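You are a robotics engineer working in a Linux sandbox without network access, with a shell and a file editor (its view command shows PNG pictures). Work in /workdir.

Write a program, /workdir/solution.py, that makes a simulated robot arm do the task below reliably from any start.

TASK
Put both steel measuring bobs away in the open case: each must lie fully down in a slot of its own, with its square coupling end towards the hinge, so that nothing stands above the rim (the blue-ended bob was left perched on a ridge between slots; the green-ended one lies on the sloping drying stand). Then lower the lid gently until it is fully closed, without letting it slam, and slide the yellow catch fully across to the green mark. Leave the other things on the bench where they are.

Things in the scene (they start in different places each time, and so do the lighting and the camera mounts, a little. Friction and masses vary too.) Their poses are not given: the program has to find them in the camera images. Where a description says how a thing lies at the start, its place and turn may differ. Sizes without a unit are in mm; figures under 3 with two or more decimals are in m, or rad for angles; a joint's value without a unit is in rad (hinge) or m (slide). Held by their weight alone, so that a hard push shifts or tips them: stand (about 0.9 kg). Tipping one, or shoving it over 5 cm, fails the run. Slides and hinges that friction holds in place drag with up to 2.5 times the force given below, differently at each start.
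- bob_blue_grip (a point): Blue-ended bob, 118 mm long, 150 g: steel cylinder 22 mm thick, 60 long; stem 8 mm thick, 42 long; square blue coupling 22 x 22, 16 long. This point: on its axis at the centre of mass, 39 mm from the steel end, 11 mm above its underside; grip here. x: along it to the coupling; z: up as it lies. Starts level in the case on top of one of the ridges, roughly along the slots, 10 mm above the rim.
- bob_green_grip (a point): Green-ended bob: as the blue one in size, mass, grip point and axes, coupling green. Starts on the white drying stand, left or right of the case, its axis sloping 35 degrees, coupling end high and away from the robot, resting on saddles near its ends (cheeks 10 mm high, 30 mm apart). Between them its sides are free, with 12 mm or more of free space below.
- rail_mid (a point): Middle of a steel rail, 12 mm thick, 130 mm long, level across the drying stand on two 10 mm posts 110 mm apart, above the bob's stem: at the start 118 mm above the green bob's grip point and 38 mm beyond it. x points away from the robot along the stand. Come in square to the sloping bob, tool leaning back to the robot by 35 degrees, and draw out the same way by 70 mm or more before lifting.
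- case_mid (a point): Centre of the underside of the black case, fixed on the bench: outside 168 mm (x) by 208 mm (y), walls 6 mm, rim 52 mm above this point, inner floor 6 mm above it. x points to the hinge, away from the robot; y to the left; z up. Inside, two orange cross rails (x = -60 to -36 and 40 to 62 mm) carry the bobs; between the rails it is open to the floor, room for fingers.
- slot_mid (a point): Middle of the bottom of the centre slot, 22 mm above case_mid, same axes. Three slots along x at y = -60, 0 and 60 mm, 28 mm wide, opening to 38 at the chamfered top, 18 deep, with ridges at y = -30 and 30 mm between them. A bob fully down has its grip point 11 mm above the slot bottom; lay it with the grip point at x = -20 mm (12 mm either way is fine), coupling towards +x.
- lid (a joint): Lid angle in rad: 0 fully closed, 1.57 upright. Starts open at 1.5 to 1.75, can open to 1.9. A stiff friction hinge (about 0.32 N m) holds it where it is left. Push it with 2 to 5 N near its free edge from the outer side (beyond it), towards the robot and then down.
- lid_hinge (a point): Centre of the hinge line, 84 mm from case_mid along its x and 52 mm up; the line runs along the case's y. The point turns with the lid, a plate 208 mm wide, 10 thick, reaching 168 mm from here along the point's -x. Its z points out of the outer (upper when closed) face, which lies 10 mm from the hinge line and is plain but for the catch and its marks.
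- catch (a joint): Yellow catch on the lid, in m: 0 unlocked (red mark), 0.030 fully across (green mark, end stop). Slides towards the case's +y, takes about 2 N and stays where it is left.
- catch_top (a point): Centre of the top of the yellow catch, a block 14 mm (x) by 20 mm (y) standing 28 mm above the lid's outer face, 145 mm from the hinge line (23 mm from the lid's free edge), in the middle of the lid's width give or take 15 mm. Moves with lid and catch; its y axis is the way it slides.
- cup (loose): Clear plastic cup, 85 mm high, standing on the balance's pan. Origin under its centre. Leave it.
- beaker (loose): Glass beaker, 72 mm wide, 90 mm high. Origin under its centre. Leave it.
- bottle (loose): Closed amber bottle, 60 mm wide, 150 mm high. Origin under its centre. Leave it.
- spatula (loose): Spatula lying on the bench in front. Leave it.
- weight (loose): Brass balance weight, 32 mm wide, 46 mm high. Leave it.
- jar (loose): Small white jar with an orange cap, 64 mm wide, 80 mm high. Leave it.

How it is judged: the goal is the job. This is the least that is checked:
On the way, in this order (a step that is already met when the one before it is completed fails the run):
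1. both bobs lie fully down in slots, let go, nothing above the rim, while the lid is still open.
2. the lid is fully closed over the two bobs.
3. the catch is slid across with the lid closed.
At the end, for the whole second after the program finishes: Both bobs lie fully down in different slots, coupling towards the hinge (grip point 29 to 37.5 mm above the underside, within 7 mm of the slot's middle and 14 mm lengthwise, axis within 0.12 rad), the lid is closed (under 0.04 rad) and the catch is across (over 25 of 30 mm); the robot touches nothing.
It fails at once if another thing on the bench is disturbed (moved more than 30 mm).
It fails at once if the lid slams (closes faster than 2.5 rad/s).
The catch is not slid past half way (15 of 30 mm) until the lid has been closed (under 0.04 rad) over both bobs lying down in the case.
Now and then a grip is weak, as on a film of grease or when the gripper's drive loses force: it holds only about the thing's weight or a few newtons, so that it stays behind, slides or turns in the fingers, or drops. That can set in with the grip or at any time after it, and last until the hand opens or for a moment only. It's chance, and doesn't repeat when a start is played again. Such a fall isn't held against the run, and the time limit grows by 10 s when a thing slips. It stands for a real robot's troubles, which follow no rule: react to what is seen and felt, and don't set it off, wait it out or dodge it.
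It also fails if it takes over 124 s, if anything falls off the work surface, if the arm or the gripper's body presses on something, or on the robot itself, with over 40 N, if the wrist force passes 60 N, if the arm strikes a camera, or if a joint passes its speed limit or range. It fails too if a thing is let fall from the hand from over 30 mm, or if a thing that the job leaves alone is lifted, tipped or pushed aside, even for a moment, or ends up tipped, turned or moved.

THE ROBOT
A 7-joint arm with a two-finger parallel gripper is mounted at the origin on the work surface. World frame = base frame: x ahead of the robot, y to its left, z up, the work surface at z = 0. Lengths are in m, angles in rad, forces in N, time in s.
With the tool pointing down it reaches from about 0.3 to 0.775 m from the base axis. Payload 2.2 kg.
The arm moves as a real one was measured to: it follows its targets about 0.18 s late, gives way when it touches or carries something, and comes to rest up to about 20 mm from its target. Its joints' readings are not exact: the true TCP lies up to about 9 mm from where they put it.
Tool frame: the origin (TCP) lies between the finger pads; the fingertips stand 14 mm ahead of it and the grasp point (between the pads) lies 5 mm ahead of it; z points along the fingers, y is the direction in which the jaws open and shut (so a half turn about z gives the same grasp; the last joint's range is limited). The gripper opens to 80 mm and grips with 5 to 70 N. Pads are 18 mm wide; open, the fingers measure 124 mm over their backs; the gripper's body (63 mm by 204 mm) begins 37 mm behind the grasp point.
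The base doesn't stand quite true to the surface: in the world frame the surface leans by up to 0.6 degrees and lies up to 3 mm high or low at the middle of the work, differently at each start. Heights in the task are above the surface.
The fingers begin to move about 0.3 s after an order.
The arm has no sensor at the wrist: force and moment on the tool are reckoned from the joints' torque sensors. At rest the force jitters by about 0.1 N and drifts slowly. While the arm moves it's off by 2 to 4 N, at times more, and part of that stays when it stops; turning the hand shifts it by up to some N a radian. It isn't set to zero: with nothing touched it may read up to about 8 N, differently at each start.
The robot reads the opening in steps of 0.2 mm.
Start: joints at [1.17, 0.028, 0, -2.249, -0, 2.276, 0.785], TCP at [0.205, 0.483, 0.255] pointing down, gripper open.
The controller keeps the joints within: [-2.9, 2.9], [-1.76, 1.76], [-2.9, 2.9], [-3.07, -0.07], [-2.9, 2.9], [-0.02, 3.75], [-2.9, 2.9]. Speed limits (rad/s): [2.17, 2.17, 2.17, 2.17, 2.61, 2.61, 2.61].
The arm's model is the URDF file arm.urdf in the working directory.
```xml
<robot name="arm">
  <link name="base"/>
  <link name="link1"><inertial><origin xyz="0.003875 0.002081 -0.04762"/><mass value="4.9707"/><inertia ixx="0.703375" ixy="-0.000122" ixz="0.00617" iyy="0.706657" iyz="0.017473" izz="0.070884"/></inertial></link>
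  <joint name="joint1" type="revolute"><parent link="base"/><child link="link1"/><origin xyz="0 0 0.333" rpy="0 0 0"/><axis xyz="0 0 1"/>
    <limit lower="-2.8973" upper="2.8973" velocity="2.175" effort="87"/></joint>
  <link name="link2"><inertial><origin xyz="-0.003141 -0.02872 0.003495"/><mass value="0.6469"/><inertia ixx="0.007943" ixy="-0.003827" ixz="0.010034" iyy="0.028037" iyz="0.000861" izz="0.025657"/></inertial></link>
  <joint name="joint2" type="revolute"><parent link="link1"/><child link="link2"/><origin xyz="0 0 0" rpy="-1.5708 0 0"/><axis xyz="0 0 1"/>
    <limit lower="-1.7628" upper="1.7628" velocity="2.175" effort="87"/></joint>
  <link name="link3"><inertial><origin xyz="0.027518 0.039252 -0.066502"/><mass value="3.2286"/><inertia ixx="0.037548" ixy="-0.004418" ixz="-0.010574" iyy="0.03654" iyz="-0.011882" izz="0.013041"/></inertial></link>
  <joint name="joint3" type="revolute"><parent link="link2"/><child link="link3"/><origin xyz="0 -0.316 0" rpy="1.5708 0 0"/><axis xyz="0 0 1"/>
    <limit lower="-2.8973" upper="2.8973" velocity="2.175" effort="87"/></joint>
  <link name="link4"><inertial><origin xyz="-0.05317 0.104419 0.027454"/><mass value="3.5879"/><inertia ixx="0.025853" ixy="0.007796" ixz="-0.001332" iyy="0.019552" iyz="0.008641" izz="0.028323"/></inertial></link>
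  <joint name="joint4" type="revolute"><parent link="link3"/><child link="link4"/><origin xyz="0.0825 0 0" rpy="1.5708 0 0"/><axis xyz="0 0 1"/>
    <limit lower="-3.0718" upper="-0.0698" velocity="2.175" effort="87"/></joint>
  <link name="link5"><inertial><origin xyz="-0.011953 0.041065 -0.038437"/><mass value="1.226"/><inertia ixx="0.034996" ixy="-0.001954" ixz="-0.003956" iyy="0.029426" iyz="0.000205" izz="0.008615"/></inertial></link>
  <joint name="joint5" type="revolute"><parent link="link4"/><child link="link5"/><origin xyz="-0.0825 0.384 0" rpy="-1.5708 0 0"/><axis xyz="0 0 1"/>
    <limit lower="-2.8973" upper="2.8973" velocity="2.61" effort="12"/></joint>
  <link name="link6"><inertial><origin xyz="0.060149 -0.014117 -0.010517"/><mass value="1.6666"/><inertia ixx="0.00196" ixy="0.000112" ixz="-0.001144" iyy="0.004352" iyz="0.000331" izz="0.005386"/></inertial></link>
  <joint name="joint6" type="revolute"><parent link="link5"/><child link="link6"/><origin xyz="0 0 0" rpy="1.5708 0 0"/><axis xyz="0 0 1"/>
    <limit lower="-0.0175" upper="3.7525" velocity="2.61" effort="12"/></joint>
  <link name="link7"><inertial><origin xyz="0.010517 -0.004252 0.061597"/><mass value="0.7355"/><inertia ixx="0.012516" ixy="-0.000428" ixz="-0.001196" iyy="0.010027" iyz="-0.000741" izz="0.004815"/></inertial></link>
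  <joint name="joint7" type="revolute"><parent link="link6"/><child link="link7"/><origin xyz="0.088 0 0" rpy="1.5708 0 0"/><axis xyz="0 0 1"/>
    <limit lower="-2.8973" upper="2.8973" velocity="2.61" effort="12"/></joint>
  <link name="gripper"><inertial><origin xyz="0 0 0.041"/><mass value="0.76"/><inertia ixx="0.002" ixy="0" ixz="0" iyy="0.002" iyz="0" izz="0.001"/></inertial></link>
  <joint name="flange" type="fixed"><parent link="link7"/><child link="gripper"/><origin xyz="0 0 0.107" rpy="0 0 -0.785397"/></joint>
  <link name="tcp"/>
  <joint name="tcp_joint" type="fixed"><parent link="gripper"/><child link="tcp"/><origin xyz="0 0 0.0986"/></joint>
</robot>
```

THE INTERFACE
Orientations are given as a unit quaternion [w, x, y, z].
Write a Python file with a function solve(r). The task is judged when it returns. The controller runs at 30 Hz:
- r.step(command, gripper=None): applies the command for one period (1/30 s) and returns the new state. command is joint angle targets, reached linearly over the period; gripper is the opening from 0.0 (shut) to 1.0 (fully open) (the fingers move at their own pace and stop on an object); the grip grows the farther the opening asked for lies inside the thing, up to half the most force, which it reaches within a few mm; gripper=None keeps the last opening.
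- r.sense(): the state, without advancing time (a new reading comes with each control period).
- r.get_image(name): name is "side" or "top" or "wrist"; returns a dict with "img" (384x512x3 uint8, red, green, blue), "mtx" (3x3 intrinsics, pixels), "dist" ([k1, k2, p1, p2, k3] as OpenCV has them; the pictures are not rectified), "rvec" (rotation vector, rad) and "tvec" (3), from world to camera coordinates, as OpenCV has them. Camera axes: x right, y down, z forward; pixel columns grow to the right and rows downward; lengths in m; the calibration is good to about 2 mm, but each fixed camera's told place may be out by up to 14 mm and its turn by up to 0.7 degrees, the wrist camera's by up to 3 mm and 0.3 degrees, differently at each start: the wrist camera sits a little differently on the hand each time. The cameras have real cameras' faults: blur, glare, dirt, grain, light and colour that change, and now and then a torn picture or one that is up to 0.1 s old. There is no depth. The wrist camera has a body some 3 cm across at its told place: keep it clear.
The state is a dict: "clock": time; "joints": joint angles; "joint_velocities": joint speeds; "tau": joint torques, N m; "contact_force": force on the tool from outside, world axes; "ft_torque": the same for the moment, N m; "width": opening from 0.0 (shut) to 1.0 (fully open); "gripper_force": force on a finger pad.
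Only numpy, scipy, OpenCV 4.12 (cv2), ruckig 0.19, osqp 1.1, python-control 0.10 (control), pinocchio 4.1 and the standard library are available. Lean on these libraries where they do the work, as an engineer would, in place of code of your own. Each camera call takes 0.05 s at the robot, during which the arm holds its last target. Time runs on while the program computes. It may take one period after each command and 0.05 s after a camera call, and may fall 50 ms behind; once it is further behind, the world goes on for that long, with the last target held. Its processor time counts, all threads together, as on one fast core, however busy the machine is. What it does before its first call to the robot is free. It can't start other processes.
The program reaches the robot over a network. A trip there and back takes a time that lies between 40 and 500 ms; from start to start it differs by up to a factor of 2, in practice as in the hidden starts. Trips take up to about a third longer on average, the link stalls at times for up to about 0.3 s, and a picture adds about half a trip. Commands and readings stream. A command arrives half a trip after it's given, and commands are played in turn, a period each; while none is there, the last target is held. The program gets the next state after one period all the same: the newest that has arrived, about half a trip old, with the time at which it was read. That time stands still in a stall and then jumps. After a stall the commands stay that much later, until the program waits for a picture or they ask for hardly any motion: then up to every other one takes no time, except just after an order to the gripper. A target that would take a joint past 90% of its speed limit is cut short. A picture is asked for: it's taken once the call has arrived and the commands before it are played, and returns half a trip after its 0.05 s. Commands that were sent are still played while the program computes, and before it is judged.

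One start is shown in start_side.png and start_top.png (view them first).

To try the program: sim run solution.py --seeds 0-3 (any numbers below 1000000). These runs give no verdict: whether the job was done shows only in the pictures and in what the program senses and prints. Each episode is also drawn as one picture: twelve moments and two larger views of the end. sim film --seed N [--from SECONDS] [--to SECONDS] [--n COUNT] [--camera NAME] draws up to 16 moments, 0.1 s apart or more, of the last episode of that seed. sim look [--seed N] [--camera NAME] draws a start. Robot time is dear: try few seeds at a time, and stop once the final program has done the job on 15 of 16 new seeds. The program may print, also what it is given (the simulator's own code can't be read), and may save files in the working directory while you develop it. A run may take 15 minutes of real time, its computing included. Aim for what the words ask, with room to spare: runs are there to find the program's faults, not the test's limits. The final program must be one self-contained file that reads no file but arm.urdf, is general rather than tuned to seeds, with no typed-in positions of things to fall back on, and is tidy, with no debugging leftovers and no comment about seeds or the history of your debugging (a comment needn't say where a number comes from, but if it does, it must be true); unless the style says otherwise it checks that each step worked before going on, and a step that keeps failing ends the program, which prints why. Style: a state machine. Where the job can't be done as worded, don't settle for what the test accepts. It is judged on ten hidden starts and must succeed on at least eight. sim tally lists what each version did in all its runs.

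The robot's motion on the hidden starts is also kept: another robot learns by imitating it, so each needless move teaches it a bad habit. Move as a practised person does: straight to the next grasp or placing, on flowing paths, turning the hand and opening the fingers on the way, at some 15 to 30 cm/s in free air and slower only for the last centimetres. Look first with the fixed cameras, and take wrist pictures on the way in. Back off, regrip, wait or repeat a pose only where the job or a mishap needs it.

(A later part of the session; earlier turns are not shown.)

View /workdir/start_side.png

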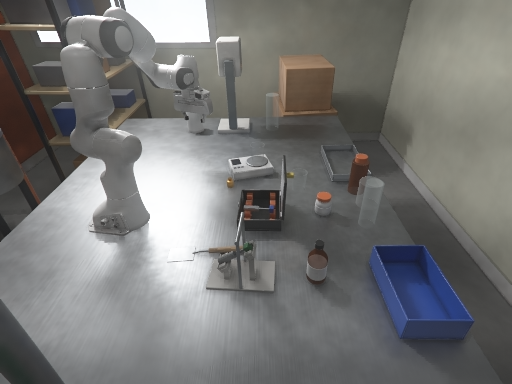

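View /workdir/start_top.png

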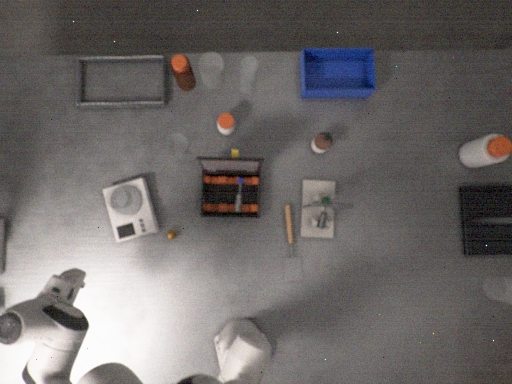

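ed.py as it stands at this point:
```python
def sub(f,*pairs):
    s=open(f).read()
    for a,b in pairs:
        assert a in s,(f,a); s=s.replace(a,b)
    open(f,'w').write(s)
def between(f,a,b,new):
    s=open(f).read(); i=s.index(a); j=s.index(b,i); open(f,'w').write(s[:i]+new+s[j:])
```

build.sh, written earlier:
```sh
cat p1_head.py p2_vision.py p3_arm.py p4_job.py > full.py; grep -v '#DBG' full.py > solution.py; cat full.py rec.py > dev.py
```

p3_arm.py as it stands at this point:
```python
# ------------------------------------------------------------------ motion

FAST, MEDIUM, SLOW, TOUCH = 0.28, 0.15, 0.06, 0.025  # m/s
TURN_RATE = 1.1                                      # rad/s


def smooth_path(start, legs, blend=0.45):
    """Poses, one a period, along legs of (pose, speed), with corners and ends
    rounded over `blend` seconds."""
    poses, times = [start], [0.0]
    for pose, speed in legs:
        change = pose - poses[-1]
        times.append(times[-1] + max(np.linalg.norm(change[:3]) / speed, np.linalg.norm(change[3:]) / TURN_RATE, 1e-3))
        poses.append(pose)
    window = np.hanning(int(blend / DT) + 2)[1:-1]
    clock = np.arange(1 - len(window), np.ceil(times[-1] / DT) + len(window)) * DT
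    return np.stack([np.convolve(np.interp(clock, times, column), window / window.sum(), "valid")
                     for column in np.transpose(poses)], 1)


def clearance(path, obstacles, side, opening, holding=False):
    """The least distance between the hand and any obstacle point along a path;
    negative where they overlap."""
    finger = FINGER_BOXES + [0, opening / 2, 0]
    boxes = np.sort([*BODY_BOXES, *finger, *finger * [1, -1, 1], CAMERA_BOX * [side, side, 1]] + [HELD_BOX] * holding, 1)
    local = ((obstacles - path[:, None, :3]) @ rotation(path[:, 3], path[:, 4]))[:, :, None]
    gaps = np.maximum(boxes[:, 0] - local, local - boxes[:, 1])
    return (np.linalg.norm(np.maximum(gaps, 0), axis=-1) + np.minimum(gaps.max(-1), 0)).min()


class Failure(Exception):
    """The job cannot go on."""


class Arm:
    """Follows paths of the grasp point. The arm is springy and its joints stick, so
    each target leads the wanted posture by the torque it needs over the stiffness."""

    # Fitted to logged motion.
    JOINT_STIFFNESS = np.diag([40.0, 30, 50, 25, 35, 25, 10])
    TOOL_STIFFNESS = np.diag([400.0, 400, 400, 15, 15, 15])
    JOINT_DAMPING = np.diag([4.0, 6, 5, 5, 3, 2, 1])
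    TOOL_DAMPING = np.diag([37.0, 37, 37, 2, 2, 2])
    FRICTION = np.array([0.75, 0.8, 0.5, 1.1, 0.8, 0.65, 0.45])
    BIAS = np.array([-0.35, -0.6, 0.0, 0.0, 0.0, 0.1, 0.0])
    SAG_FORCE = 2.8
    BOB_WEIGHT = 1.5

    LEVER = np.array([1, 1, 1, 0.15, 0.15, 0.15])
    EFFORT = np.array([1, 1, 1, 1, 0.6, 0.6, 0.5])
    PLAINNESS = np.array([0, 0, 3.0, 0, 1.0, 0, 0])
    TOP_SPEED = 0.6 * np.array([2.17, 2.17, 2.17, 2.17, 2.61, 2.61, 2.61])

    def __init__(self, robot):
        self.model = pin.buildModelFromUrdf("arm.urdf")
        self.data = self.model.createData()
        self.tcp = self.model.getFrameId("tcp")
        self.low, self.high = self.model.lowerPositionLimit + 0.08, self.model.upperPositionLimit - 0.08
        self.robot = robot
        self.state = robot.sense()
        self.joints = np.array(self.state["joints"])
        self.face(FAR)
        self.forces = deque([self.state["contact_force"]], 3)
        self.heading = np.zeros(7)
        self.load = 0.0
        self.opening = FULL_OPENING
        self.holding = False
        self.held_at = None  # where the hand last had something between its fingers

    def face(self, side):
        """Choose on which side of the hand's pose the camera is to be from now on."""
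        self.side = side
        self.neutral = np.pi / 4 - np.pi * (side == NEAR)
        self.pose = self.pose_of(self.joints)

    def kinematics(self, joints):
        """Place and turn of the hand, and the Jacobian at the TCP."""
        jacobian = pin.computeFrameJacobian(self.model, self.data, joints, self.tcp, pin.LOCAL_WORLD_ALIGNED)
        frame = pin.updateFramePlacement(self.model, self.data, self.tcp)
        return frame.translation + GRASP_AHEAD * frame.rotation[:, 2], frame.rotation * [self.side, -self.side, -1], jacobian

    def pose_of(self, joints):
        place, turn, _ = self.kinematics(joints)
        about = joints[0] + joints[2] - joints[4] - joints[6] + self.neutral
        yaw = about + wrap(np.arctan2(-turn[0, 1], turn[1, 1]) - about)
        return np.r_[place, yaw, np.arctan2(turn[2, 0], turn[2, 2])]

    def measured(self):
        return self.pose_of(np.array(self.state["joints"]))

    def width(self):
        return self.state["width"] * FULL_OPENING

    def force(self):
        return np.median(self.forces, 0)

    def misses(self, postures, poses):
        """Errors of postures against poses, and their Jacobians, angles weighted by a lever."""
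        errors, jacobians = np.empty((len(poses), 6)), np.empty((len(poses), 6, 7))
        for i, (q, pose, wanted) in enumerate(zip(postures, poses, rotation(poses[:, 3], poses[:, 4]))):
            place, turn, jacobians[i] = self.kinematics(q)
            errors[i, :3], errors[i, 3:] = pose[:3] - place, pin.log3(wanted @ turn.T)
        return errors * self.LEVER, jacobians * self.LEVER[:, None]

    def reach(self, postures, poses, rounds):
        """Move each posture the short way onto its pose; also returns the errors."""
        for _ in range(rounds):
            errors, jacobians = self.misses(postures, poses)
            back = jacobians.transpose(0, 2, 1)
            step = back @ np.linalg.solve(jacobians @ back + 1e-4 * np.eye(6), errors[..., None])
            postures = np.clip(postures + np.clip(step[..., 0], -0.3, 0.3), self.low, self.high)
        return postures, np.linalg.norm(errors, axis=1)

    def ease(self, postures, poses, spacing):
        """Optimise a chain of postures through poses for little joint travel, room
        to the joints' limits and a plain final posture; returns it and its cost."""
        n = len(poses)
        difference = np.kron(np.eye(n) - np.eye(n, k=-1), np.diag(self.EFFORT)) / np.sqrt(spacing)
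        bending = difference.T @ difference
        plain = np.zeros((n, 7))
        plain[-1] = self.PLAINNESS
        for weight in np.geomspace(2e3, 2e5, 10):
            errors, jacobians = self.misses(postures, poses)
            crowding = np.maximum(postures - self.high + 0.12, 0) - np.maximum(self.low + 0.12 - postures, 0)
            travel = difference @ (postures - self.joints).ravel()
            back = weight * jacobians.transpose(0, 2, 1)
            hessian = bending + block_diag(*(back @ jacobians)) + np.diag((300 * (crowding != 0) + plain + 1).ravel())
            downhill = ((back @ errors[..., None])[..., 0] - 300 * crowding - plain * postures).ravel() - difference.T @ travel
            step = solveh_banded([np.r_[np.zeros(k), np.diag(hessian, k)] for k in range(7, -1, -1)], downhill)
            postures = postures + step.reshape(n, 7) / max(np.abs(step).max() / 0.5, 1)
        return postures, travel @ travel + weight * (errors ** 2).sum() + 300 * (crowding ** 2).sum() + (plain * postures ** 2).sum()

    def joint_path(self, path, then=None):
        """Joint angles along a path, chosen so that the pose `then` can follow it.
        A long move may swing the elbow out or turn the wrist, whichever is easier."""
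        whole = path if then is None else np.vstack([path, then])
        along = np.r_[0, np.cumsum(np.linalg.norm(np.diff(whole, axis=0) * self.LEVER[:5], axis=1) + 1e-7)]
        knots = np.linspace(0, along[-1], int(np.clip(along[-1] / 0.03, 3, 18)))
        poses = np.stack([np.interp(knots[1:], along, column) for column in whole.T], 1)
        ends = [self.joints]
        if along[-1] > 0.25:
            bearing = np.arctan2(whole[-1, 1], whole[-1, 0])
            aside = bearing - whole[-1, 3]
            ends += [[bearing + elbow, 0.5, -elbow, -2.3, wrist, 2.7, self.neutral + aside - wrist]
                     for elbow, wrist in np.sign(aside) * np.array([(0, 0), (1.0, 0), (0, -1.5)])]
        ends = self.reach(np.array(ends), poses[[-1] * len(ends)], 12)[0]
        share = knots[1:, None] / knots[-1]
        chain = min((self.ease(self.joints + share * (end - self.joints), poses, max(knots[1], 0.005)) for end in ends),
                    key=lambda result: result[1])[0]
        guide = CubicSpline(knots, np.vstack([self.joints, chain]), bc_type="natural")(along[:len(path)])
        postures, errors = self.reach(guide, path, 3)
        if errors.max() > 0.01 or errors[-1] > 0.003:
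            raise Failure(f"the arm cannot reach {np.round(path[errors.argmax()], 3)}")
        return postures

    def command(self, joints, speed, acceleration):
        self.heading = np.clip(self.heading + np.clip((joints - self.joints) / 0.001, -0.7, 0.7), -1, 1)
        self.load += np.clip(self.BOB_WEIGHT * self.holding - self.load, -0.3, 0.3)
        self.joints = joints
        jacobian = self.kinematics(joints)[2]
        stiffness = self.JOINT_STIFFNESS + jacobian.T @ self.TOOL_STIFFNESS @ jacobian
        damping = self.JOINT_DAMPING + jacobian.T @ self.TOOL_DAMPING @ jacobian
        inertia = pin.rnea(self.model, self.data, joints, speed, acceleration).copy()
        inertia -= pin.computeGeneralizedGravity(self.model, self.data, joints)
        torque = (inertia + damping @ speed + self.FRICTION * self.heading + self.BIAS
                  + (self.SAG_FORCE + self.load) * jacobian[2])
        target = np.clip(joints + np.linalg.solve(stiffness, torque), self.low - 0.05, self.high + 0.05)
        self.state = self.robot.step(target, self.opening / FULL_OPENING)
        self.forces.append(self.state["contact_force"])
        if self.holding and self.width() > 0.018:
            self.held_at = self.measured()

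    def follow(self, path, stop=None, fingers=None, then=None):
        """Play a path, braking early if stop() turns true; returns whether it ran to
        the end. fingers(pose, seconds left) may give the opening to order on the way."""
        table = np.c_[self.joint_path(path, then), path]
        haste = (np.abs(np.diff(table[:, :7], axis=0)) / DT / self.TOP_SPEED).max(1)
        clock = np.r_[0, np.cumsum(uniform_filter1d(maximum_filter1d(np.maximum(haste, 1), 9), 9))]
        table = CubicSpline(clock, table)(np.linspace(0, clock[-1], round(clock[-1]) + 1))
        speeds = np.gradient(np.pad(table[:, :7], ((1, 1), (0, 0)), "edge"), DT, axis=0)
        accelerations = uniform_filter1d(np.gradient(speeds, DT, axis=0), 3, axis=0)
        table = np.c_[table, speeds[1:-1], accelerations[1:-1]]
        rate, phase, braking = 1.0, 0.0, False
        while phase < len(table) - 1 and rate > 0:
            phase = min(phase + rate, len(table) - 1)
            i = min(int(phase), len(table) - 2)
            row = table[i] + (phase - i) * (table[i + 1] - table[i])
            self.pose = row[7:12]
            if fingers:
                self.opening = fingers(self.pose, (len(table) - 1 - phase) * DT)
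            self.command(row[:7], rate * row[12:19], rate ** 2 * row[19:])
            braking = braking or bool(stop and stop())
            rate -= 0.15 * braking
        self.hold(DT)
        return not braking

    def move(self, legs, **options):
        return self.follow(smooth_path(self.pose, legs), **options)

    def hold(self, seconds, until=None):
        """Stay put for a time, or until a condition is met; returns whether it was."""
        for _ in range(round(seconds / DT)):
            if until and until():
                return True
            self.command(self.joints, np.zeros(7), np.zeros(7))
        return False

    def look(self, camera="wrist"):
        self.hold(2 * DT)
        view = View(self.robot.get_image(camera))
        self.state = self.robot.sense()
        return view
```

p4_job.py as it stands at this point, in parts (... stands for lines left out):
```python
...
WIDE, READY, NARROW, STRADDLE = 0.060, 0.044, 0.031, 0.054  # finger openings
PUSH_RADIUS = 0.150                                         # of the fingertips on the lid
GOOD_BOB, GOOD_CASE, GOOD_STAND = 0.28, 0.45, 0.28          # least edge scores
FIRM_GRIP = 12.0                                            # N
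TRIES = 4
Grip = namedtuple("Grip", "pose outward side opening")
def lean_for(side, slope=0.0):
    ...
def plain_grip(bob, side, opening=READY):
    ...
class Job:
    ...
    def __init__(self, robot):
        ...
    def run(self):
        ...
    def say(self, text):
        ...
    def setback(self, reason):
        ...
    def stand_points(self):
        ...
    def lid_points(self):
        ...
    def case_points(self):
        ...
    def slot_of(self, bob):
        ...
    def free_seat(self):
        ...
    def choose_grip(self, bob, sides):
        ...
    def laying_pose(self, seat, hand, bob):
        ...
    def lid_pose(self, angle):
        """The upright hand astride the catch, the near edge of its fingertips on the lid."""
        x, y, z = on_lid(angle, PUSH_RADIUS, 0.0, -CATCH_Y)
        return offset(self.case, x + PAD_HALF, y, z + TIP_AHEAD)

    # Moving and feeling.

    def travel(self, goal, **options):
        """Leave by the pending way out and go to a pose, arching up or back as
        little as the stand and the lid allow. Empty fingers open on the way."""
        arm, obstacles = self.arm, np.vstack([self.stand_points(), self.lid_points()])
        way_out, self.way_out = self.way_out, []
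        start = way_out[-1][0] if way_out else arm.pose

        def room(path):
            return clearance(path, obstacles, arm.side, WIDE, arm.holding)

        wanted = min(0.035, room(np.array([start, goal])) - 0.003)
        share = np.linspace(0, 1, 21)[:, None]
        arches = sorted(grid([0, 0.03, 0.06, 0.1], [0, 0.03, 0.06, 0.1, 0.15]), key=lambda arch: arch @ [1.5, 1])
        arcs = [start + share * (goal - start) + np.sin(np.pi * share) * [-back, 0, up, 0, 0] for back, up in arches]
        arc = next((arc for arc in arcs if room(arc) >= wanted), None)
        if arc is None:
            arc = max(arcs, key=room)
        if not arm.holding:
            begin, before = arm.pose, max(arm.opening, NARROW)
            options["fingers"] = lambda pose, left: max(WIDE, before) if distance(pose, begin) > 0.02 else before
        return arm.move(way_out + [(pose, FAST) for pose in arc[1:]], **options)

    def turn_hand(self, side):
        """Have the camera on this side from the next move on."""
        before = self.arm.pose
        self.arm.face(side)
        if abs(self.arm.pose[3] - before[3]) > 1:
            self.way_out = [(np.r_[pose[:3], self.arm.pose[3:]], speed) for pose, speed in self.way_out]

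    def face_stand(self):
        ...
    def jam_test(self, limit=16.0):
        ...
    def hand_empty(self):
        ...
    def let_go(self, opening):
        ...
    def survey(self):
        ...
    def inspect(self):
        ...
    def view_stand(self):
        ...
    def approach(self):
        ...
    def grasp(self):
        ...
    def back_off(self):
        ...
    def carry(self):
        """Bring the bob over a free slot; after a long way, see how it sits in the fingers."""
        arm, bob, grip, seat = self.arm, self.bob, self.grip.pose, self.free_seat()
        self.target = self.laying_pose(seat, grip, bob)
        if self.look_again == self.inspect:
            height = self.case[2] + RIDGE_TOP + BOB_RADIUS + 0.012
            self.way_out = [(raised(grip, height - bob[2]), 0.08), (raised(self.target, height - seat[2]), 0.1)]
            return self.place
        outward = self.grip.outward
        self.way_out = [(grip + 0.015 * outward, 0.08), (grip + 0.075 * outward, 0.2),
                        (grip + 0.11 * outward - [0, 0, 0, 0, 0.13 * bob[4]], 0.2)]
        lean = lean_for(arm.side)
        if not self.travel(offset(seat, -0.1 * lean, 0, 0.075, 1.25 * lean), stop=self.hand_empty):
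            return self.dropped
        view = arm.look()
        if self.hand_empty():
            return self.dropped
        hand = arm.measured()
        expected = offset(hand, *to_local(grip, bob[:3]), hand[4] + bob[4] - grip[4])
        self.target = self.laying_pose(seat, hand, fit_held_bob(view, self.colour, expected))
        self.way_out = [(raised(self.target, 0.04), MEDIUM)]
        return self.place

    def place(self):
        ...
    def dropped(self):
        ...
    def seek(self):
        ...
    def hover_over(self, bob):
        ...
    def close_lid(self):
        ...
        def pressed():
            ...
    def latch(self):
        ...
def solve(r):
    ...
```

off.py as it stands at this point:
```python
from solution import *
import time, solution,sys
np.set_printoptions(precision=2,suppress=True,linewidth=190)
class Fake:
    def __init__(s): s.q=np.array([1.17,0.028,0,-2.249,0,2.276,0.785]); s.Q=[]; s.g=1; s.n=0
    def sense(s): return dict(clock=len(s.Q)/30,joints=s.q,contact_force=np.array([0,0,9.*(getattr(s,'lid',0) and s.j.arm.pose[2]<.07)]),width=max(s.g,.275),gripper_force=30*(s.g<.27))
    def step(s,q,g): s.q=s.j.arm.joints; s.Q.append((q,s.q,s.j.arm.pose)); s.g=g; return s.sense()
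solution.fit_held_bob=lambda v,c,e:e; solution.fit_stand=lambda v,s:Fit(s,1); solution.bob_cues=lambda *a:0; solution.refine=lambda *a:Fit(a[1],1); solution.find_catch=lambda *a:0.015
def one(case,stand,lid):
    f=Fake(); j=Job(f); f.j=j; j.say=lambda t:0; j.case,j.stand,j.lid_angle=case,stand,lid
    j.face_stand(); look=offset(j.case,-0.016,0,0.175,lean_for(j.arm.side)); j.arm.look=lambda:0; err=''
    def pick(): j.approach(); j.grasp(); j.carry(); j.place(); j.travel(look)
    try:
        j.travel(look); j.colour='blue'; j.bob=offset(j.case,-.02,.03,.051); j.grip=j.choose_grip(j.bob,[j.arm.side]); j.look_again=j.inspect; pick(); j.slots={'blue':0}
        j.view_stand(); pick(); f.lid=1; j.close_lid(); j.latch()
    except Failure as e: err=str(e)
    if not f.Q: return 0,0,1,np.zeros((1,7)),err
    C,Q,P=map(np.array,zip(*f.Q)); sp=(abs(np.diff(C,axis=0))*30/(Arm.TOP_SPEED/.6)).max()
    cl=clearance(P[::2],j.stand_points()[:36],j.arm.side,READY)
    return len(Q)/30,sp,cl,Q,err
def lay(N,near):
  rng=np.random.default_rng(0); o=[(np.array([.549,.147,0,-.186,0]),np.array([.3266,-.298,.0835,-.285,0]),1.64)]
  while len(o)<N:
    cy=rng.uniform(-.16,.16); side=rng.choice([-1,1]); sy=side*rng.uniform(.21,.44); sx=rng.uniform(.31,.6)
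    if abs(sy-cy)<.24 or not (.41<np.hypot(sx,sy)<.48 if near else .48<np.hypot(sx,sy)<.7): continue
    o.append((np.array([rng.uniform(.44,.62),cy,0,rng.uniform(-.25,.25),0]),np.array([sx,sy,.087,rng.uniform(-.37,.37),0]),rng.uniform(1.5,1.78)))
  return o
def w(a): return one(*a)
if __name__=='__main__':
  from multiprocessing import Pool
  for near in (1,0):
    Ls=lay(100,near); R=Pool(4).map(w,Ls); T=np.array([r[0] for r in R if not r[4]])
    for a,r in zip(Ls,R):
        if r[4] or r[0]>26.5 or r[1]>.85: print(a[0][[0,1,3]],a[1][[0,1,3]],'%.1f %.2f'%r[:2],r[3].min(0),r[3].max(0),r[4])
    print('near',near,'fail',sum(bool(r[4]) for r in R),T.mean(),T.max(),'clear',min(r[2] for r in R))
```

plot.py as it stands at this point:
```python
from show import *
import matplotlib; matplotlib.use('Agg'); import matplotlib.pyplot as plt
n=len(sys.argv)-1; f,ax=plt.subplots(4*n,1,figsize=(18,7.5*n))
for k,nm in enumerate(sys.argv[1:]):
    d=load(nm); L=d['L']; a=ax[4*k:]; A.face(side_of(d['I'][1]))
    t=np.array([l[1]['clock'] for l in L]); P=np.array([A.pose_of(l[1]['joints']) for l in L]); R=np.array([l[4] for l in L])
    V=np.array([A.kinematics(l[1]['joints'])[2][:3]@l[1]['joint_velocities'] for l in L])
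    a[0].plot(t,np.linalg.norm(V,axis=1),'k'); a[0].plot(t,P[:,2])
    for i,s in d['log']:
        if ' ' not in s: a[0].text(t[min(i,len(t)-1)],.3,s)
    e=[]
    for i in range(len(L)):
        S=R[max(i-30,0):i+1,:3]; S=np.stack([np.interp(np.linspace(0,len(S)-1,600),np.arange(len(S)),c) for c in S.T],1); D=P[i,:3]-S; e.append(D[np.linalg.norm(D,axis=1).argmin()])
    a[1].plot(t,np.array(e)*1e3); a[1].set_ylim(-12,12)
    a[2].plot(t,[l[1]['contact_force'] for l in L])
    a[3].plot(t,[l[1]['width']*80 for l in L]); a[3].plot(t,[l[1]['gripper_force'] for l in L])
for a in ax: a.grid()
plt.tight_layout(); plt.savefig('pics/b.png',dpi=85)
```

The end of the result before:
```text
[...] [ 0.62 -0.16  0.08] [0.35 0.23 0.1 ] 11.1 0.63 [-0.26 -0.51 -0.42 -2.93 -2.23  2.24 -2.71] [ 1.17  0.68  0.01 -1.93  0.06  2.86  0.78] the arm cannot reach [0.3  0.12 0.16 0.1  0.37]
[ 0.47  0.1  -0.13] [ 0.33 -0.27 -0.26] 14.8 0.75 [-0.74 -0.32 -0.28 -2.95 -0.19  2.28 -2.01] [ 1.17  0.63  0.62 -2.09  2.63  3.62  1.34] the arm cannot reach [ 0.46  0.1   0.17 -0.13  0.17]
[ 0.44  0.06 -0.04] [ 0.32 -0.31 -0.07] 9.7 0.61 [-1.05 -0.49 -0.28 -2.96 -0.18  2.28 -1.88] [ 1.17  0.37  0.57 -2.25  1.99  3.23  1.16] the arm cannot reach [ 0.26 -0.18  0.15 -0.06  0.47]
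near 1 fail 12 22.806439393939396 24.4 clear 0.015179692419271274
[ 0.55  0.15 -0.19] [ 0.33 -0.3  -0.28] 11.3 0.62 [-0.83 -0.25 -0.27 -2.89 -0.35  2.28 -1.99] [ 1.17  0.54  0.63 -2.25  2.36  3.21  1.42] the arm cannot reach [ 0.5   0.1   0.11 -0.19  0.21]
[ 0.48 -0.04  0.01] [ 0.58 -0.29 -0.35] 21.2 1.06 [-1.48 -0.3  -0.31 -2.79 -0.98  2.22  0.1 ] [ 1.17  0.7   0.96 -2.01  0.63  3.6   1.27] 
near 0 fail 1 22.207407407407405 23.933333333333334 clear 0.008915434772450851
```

```bash
cd /workdir; python3 - <<'E'
from ed import *
sub('p3_arm.py',("+ 0.08, self.model.upperPositionLimit - 0.08","+ 0.045, self.model.upperPositionLimit - 0.045"),
("self.low - 0.05, self.high + 0.05","self.low - 0.03, self.high + 0.03"),
("""            postures = np.clip(postures + np.clip(step[..., 0], -0.3, 0.3), self.low, self.high)
        return postures, np.linalg.norm(errors, axis=1)""","""            postures = np.clip(postures + np.clip(step[..., 0], -0.3, 0.3), self.low, self.high)
        return postures, errors"""),
("""        if errors.max() > 0.01 or errors[-1] > 0.003:
            raise Failure(f"the arm cannot reach {np.round(path[errors.argmax()], 3)}")
        return postures
""","""        return postures if abs(errors).max() < 0.01 and abs(errors[-1, :3]).max() < 0.002 else None

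    def plan(self, path, then=None):
        \"\"\"Rows of joint angles and pose, one a period, slowed where a joint would be
        too fast; None if the arm cannot follow the path.\"\"\"
        postures = self.joint_path(path, then)
        if postures is None:
            return None
        haste = (np.abs(np.diff(postures, axis=0)) / DT / self.TOP_SPEED).max(1)
        clock = np.r_[0, np.cumsum(uniform_filter1d(maximum_filter1d(np.maximum(haste, 1), 9), 9))]
        return CubicSpline(clock, np.c_[postures, path])(np.linspace(0, clock[-1], round(clock[-1]) + 1))
"""),
("""        return self.follow(smooth_path(self.pose, legs), **options)""","""        table = self.plan(smooth_path(self.pose, legs))
        if table is None:
            raise Failure(f"the arm cannot reach {legs[-1][0].round(3)}")
        return self.follow(table, **options)"""),
("follow(self, path, stop=None, fingers=None, then=None)","follow(self, table, stop=None, fingers=None)"),("Play a path,","Play a plan,"),
("self.high + 0.12","self.high + 0.13"),("self.low + 0.12","self.low + 0.13"))
between('p3_arm.py','        table = np.c_[self.joint_path','        speeds =','')
between('p4_job.py','    def travel','    def turn_hand','''    def travel(self, goal, then=None, stop=None):
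        """Leave by the pending way out and go to a pose, arching up or back and righting
        the hand as little as the stand, the lid and the joints allow. Empty fingers
        open on the way."""
        arm, obstacles = self.arm, np.vstack([self.stand_points(), self.lid_points()])
        way_out, self.way_out = self.way_out, []
        start = way_out[-1][0] if way_out else arm.pose
        share = np.linspace(0, 1, 21)[:, None]
        arches = grid([0, -0.03, -0.06, -0.1], [0], [0, 0.03, 0.06, 0.1, 0.15], [0], [0, -0.6 * abs(start - goal)[4]])
        wanted = min(0.033, clearance(np.array([start, goal]), obstacles, arm.side, WIDE, arm.holding) - 0.003)
        plans = []
        for arch in sorted(arches, key=lambda arch: abs(arch) @ [1.5, 0, 1, 0, 0.05]):
            arc = start + share * (goal - start) + np.sin(np.pi * share) * arch
            if clearance(arc, obstacles, arm.side, WIDE, arm.holding) < wanted:
                continue
            path = smooth_path(arm.pose, way_out + [(pose, FAST) for pose in arc[1:]])
            if (table := arm.plan(path, then)) is not None:
                plans.append(table)
                if len(table) < 1.25 * len(path) or len(plans) == 3:
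                    break
        if not plans:
            raise Failure(f"there is no clear way to {goal.round(3)}")
        begin, before = arm.pose, max(arm.opening, NARROW)

        def opening(pose, left):
            return max(WIDE, before) if distance(pose, begin) > 0.02 else before

        return arm.follow(min(plans, key=len), stop, None if arm.holding else opening)

''')
E
sh build.sh; OMP_NUM_THREADS=1 python3 off.py
```

```text
[ 0.55  0.15 -0.19] [ 0.33 -0.3  -0.28] 13.5 0.91 [-0.8  -0.32 -0.27 -2.93 -0.28  2.28 -1.99] [ 1.17  0.56  0.49 -1.87  2.73  3.71  1.39] the arm cannot reach [ 0.52  0.09  0.03 -0.19  0.13]
[ 0.51  0.09 -0.15] [ 0.33 -0.26 -0.3 ] 14.2 0.97 [-0.79 -0.39 -0.29 -2.95 -0.19  2.28 -2.07] [ 1.17  0.71  0.56 -1.89  2.73  3.68  1.25] there is no clear way to [ 0.5   0.1   0.17 -0.15  0.17]
[ 0.62 -0.1   0.04] [ 0.34  0.33 -0.37] 10.9 0.60 [-0.06 -0.44 -0.2  -2.68 -1.31  2.28 -2.65] [ 1.17  0.66  0.18 -1.98  0.14  2.63  0.78] there is no clear way to [ 0.59 -0.04  0.11  0.04  0.  ]
[ 0.47  0.12 -0.04] [ 0.34 -0.24 -0.19] 14.6 0.74 [-0.72 -0.44 -0.27 -2.97 -0.16  2.28 -2.03] [ 1.17  0.64  0.56 -2.05  2.82  3.62  1.25] there is no clear way to [ 0.46  0.12  0.17 -0.04  0.17]
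[ 0.57 -0.13 -0.07] [ 0.31  0.35 -0.18] 10.8 0.60 [-0.11 -0.57 -0.23 -2.87 -1.45  2.28 -2.64] [ 1.17  0.58  0.17 -2.12  0.17  2.7   0.78] there is no clear way to [ 0.56 -0.07  0.11 -0.07  0.  ]
[ 0.56 -0.15 -0.2 ] [ 0.33  0.34 -0.29] 11.0 0.56 [-0.13 -0.55 -0.23 -2.75 -1.36  2.23 -2.54] [ 1.17  0.57  0.17 -2.16  0.17  2.71  0.78] there is no clear way to [ 0.55 -0.09  0.11 -0.2   0.  ]
[ 0.47 -0.01  0.14] [ 0.4   0.25 -0.16] 9.9 0.66 [ 0.09 -0.36 -0.28 -2.9  -1.76  2.24 -2.68] [ 1.17  0.4   0.08 -2.25  0.2   2.9   0.78] there is no clear way to [0.45 0.04 0.11 0.14 0.  ]
[ 0.47  0.1  -0.13] [ 0.33 -0.27 -0.26] 14.6 0.74 [-0.82 -0.47 -0.28 -2.98 -0.18  2.28 -2.02] [ 1.17  0.64  0.62 -2.1   2.56  3.63  1.34] there is no clear way to [ 0.46  0.1   0.17 -0.13  0.17]
[ 0.5  -0.15  0.18] [0.41 0.23 0.25] 8.9 0.82 [-0.62 -0.38  0.   -2.93 -0.16  2.28 -2.84] [ 1.17  0.47  0.55 -2.25  1.05  3.52  0.78] the arm cannot reach [0.41 0.23 0.09 0.25 0.61]
near 1 fail 9 22.712454212454215 24.166666666666668 clear 0.015179692419271274
[ 0.55  0.15 -0.19] [ 0.33 -0.3  -0.28] 13.5 0.91 [-0.8  -0.32 -0.27 -2.93 -0.28  2.28 -1.99] [ 1.17  0.56  0.49 -1.87  2.73  3.71  1.39] the arm cannot reach [ 0.52  0.09  0.03 -0.19  0.13]
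[ 0.48 -0.04  0.01] [ 0.58 -0.29 -0.35] 21.1 0.94 [-1.48 -0.3  -0.31 -2.79 -0.99  2.22  0.47] [ 1.17  0.69  0.96 -2.01  0.24  3.6   1.28] 
[0.46 0.14 0.06] [ 0.35  0.39 -0.17] 9.3 0.66 [ 0.42 -0.29 -0.24 -2.59 -1.33  2.24 -2.23] [ 1.17  0.41  0.09 -2.25  0.17  2.88  0.78] there is no clear way to [0.44 0.2  0.11 0.06 0.  ]
near 0 fail 2 22.137074829931972 23.666666666666668 clear 0.01517969241927113
```

```bash
cd /workdir; python3 - <<'E'
from ed import *
sub('p3_arm.py',("plain[-1] = self.PLAINNESS","plain[-1] = self.PLAINNESS * (6 if abs(poses[-1, 4]) < 0.4 else 1)"),
("""        postures, errors = self.reach(guide, path, 3)
        return postures if abs(errors).max() < 0.01 and abs(errors[-1, :3]).max() < 0.002 else None""",
"""        postures, errors = self.reach(guide, whole, 3)
        exact = abs(errors[len(path) - 1:, :3]).max() < 0.002
        return postures[:len(path)] if exact and abs(errors).max() < 0.01 else None"""),("(along[:len(path)])","(along)"))
between('p4_job.py','        arches = grid','            path = smooth_path','''        change = goal - start
        arches = grid([0, -0.03, -0.06], [0, 0.25 * change[1]], [0, 0.03, 0.06, 0.1, 0.15], [0], [0, -0.6 * abs(change[4])])
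        arches = arches[np.argsort(abs(arches) @ [1.5, 0.6, 1, 0, 0.05], kind="stable")]
        wanted = min(0.033, clearance(np.array([start, goal]), obstacles, arm.side, WIDE, arm.holding) - 0.003)

        def arcs():
            """The roomy arcs, flattest first, then the tighter ones."""
            tight = []
            for arch in arches:
                arc = start + share * change + np.sin(np.pi * share) * arch
                room = clearance(arc, obstacles, arm.side, WIDE, arm.holding)
                if room >= wanted:
                    yield arc
                elif room >= 0.5 * wanted:
                    tight.append((room, arc))
            yield from (arc for _, arc in sorted(tight, key=lambda entry: -entry[0]))

        plans = []
        for arc in arcs():
''')
sub('p4_job.py',("arching up or back and righting\n        the hand as little as the stand, the lid and the joints allow. Empty fingers\n        open on the way.","bowing the path and righting\n        the hand only as far as the stand, the lid and the joints require. Empty fingers\n        open on the way."))
E
sh build.sh; sed -i 's/lay(100,near)/lay(200,near)/' off.py; OMP_NUM_THREADS=1 python3 off.py
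```

```text
[ 0.54 -0.05 -0.22] [0.36 0.21 0.13] 22.7 0.86 [-0.09 -0.81 -0.7  -3.03 -2.36  2.09 -2.29] [ 1.17  0.52  0.02 -1.61  0.12  2.9   0.78] 
[ 0.45 -0.15  0.2 ] [0.36 0.25 0.03] 20.2 0.66 [-1.26 -0.51 -0.81 -3.   -2.06  2.23 -2.85] [ 1.17  0.4   0.89 -2.06  0.05  2.95  0.78] the arm cannot reach [ 0.39 -0.14  0.15  0.2   0.  ]
near 1 fail 1 22.690452261306525 24.166666666666668 clear 0.015179692419271274
[ 0.48 -0.04  0.01] [ 0.58 -0.29 -0.35] 20.9 0.86 [-1.48 -0.3  -0.1  -2.79 -0.37  2.23  0.19] [ 1.17  0.71  0.99 -2.01  0.38  3.61  0.82] 
[ 0.49 -0.01  0.13] [ 0.53 -0.28 -0.36] 20.7 1.10 [-1.23 -0.26 -0.09 -2.74 -0.21  2.21  0.44] [ 1.17  0.64  0.76 -1.96  0.18  3.69  0.8 ] 
[ 0.46  0.02 -0.  ] [ 0.59 -0.23 -0.35] 20.8 1.19 [-0.58 -0.27 -0.09 -2.78 -0.07  2.24  0.54] [ 1.17  0.65  0.25 -2.05  0.22  3.64  0.97] 
near 0 fail 0 22.171499999999995 24.166666666666668 clear 0.015179692419271237
```

```bash
cd /workdir; python3 - <<'E'
from ed import *
sub('p3_arm.py',("""            back = jacobians.transpose(0, 2, 1)
            step = back @ np.linalg.solve(jacobians @ back + 1e-4""","""            jacobians *= np.clip(np.minimum(postures - self.low, self.high - postures) / 0.04, 0.02, 1)[:, None]
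            back = jacobians.transpose(0, 2, 1)
            step = back @ np.linalg.solve(jacobians @ back + 1e-4"""),("Move each posture the short way onto its pose; also returns the errors.","Move each posture onto its pose, sparing joints near their limits; also returns the errors."))
E
sh build.sh; cat > o2.py <<'E'
from off import *
import matplotlib; matplotlib.use('Agg'); import matplotlib.pyplot as plt
f,a=plt.subplots(4,1,figsize=(16,13))
for ax,(c,s) in zip(a,(([.46,.02,0],[.59,-.23,-.35]),([.45,-.15,.2],[.36,.25,.03]),([.549,.147,-.186],[.3266,-.298,-.285]),([.54,-.05,-.22],[.36,.21,.13]))):
    r=one(np.array([c[0],c[1],0,c[2],0]),np.array([s[0],s[1],.087,s[2],0]),1.7); print(r[:3],r[4]); ax.plot(r[3]); ax.grid(); ax.legend(range(1,8))
plt.tight_layout(); plt.savefig('pics/b.png',dpi=80)
E
OMP_NUM_THREADS=1 python3 o2.py
```

View /workdir/pics/b.png

```text
(20.8, np.float64(0.9796107463308227), np.float64(0.015179692419271348)) 
(23.6, np.float64(1.2292633738822474), np.float64(0.02755271514417673)) 
(13.266666666666667, np.float64(1.7671751293552274), np.float64(0.015179692419271487)) the arm cannot reach [ 0.52  0.09  0.03 -0.19  0.13]
(23.0, np.float64(0.6909999225581884), np.float64(0.027552715144150294))
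```

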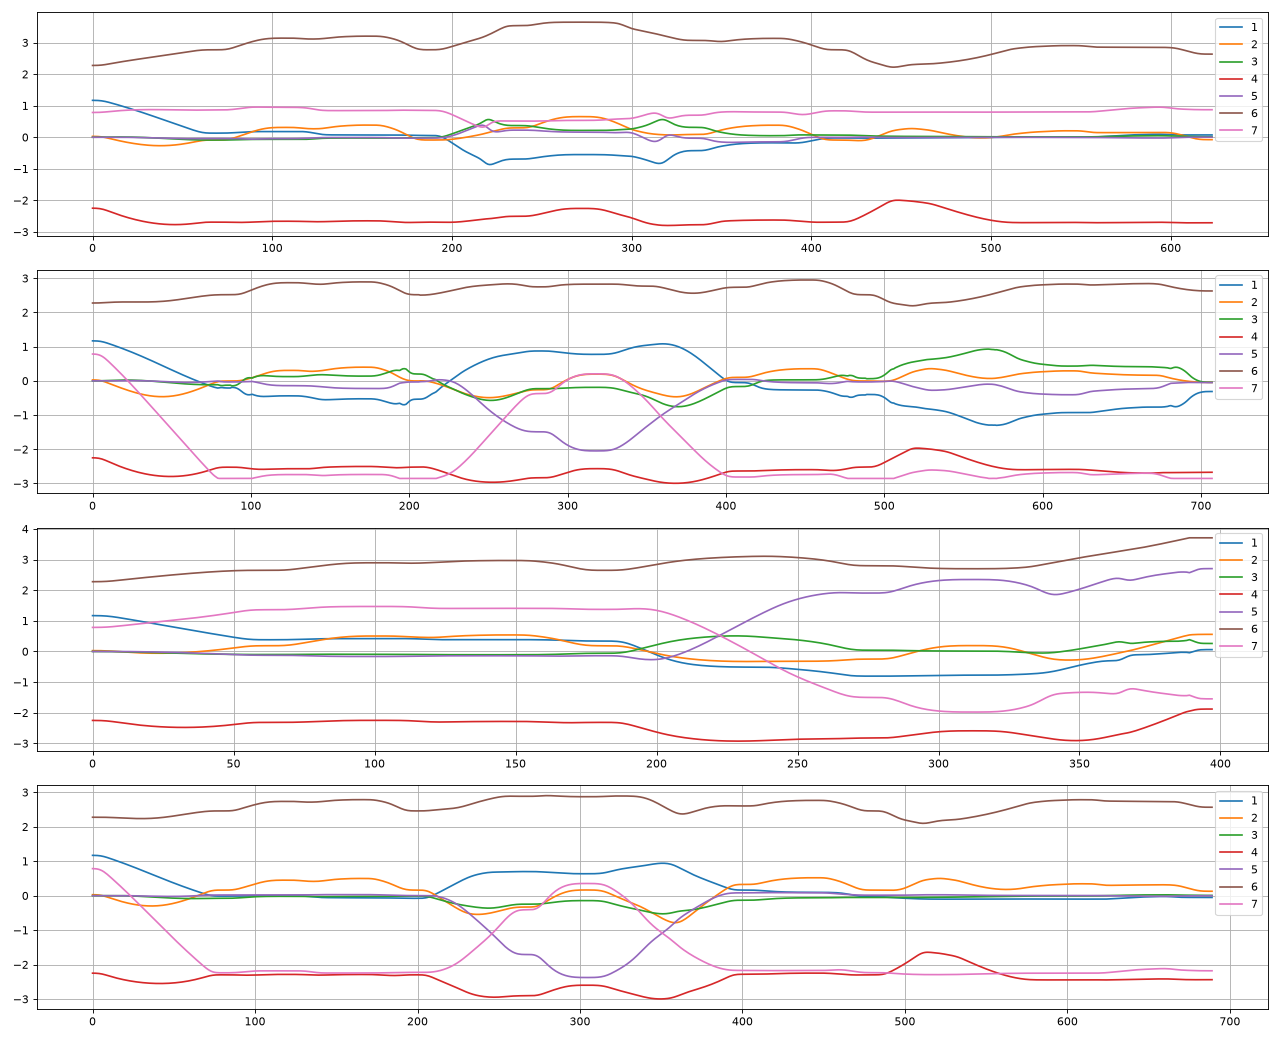

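```bash
cd /workdir; python3 - <<'E'
from ed import *
sub('p3_arm.py',("jacobians @ back + 1e-4 * np.eye(6)","jacobians @ back + 1e-3 * np.eye(6)"),
("""        return postures[:len(path)] if exact and abs(errors).max() < 0.01 else None""","""        flipped = abs(whole[-1, 4]) < 0.4 and postures[-1, 5] > np.pi and abs(postures[-1, 4]) > 1.5
        return postures[:len(path)] if exact and not flipped and abs(errors).max() < 0.01 else None"""),
("so that the pose `then` can follow it.","so that the pose `then` can follow it, or None."))
sub('p4_job.py',("1.25 * lean), stop=self.hand_empty)","1.25 * lean), self.target, self.hand_empty)"))
E
sh build.sh; OMP_NUM_THREADS=1 python3 o2.py;  OMP_NUM_THREADS=1 python3 off.py
```

View /workdir/pics/b.png

```text
(20.4, np.float64(1.0459808628920757), np.float64(0.015179692419271348)) 
(23.233333333333334, np.float64(0.6530241790405087), np.float64(0.02755271514389028)) 
(23.4, np.float64(0.6442225015837604), np.float64(0.015179692419271487)) 
(22.8, np.float64(0.8872272469357106), np.float64(0.02745962338498273)) 
[ 0.54 -0.05 -0.22] [0.36 0.21 0.13] 22.7 0.97 [-0.09 -0.81 -0.69 -3.03 -2.36  2.09 -2.29] [ 1.17  0.52  0.02 -1.61  0.15  2.9   0.78] 
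near 1 fail 0 22.675 24.133333333333333 clear 0.015179692419271274
[ 0.48 -0.04  0.01] [ 0.58 -0.29 -0.35] 20.7 0.86 [-1.43 -0.3  -0.09 -2.79 -0.43  2.23  0.2 ] [ 1.17  0.71  0.92 -2.01  0.37  3.61  0.86] 
[ 0.49 -0.01  0.13] [ 0.53 -0.28 -0.36] 20.4 1.07 [-1.18 -0.26 -0.09 -2.74 -0.26  2.21  0.44] [ 1.17  0.64  0.73 -1.96  0.16  3.69  0.8 ] 
[ 0.46  0.02 -0.  ] [ 0.59 -0.23 -0.35] 21.0 1.12 [-0.77 -0.27 -0.39 -2.87 -0.51  2.24  0.3 ] [ 1.17  0.66  0.46 -2.05  0.43  3.64  1.12] 
near 0 fail 0 22.157666666666668 24.166666666666668 clear 0.01517969241927113
```

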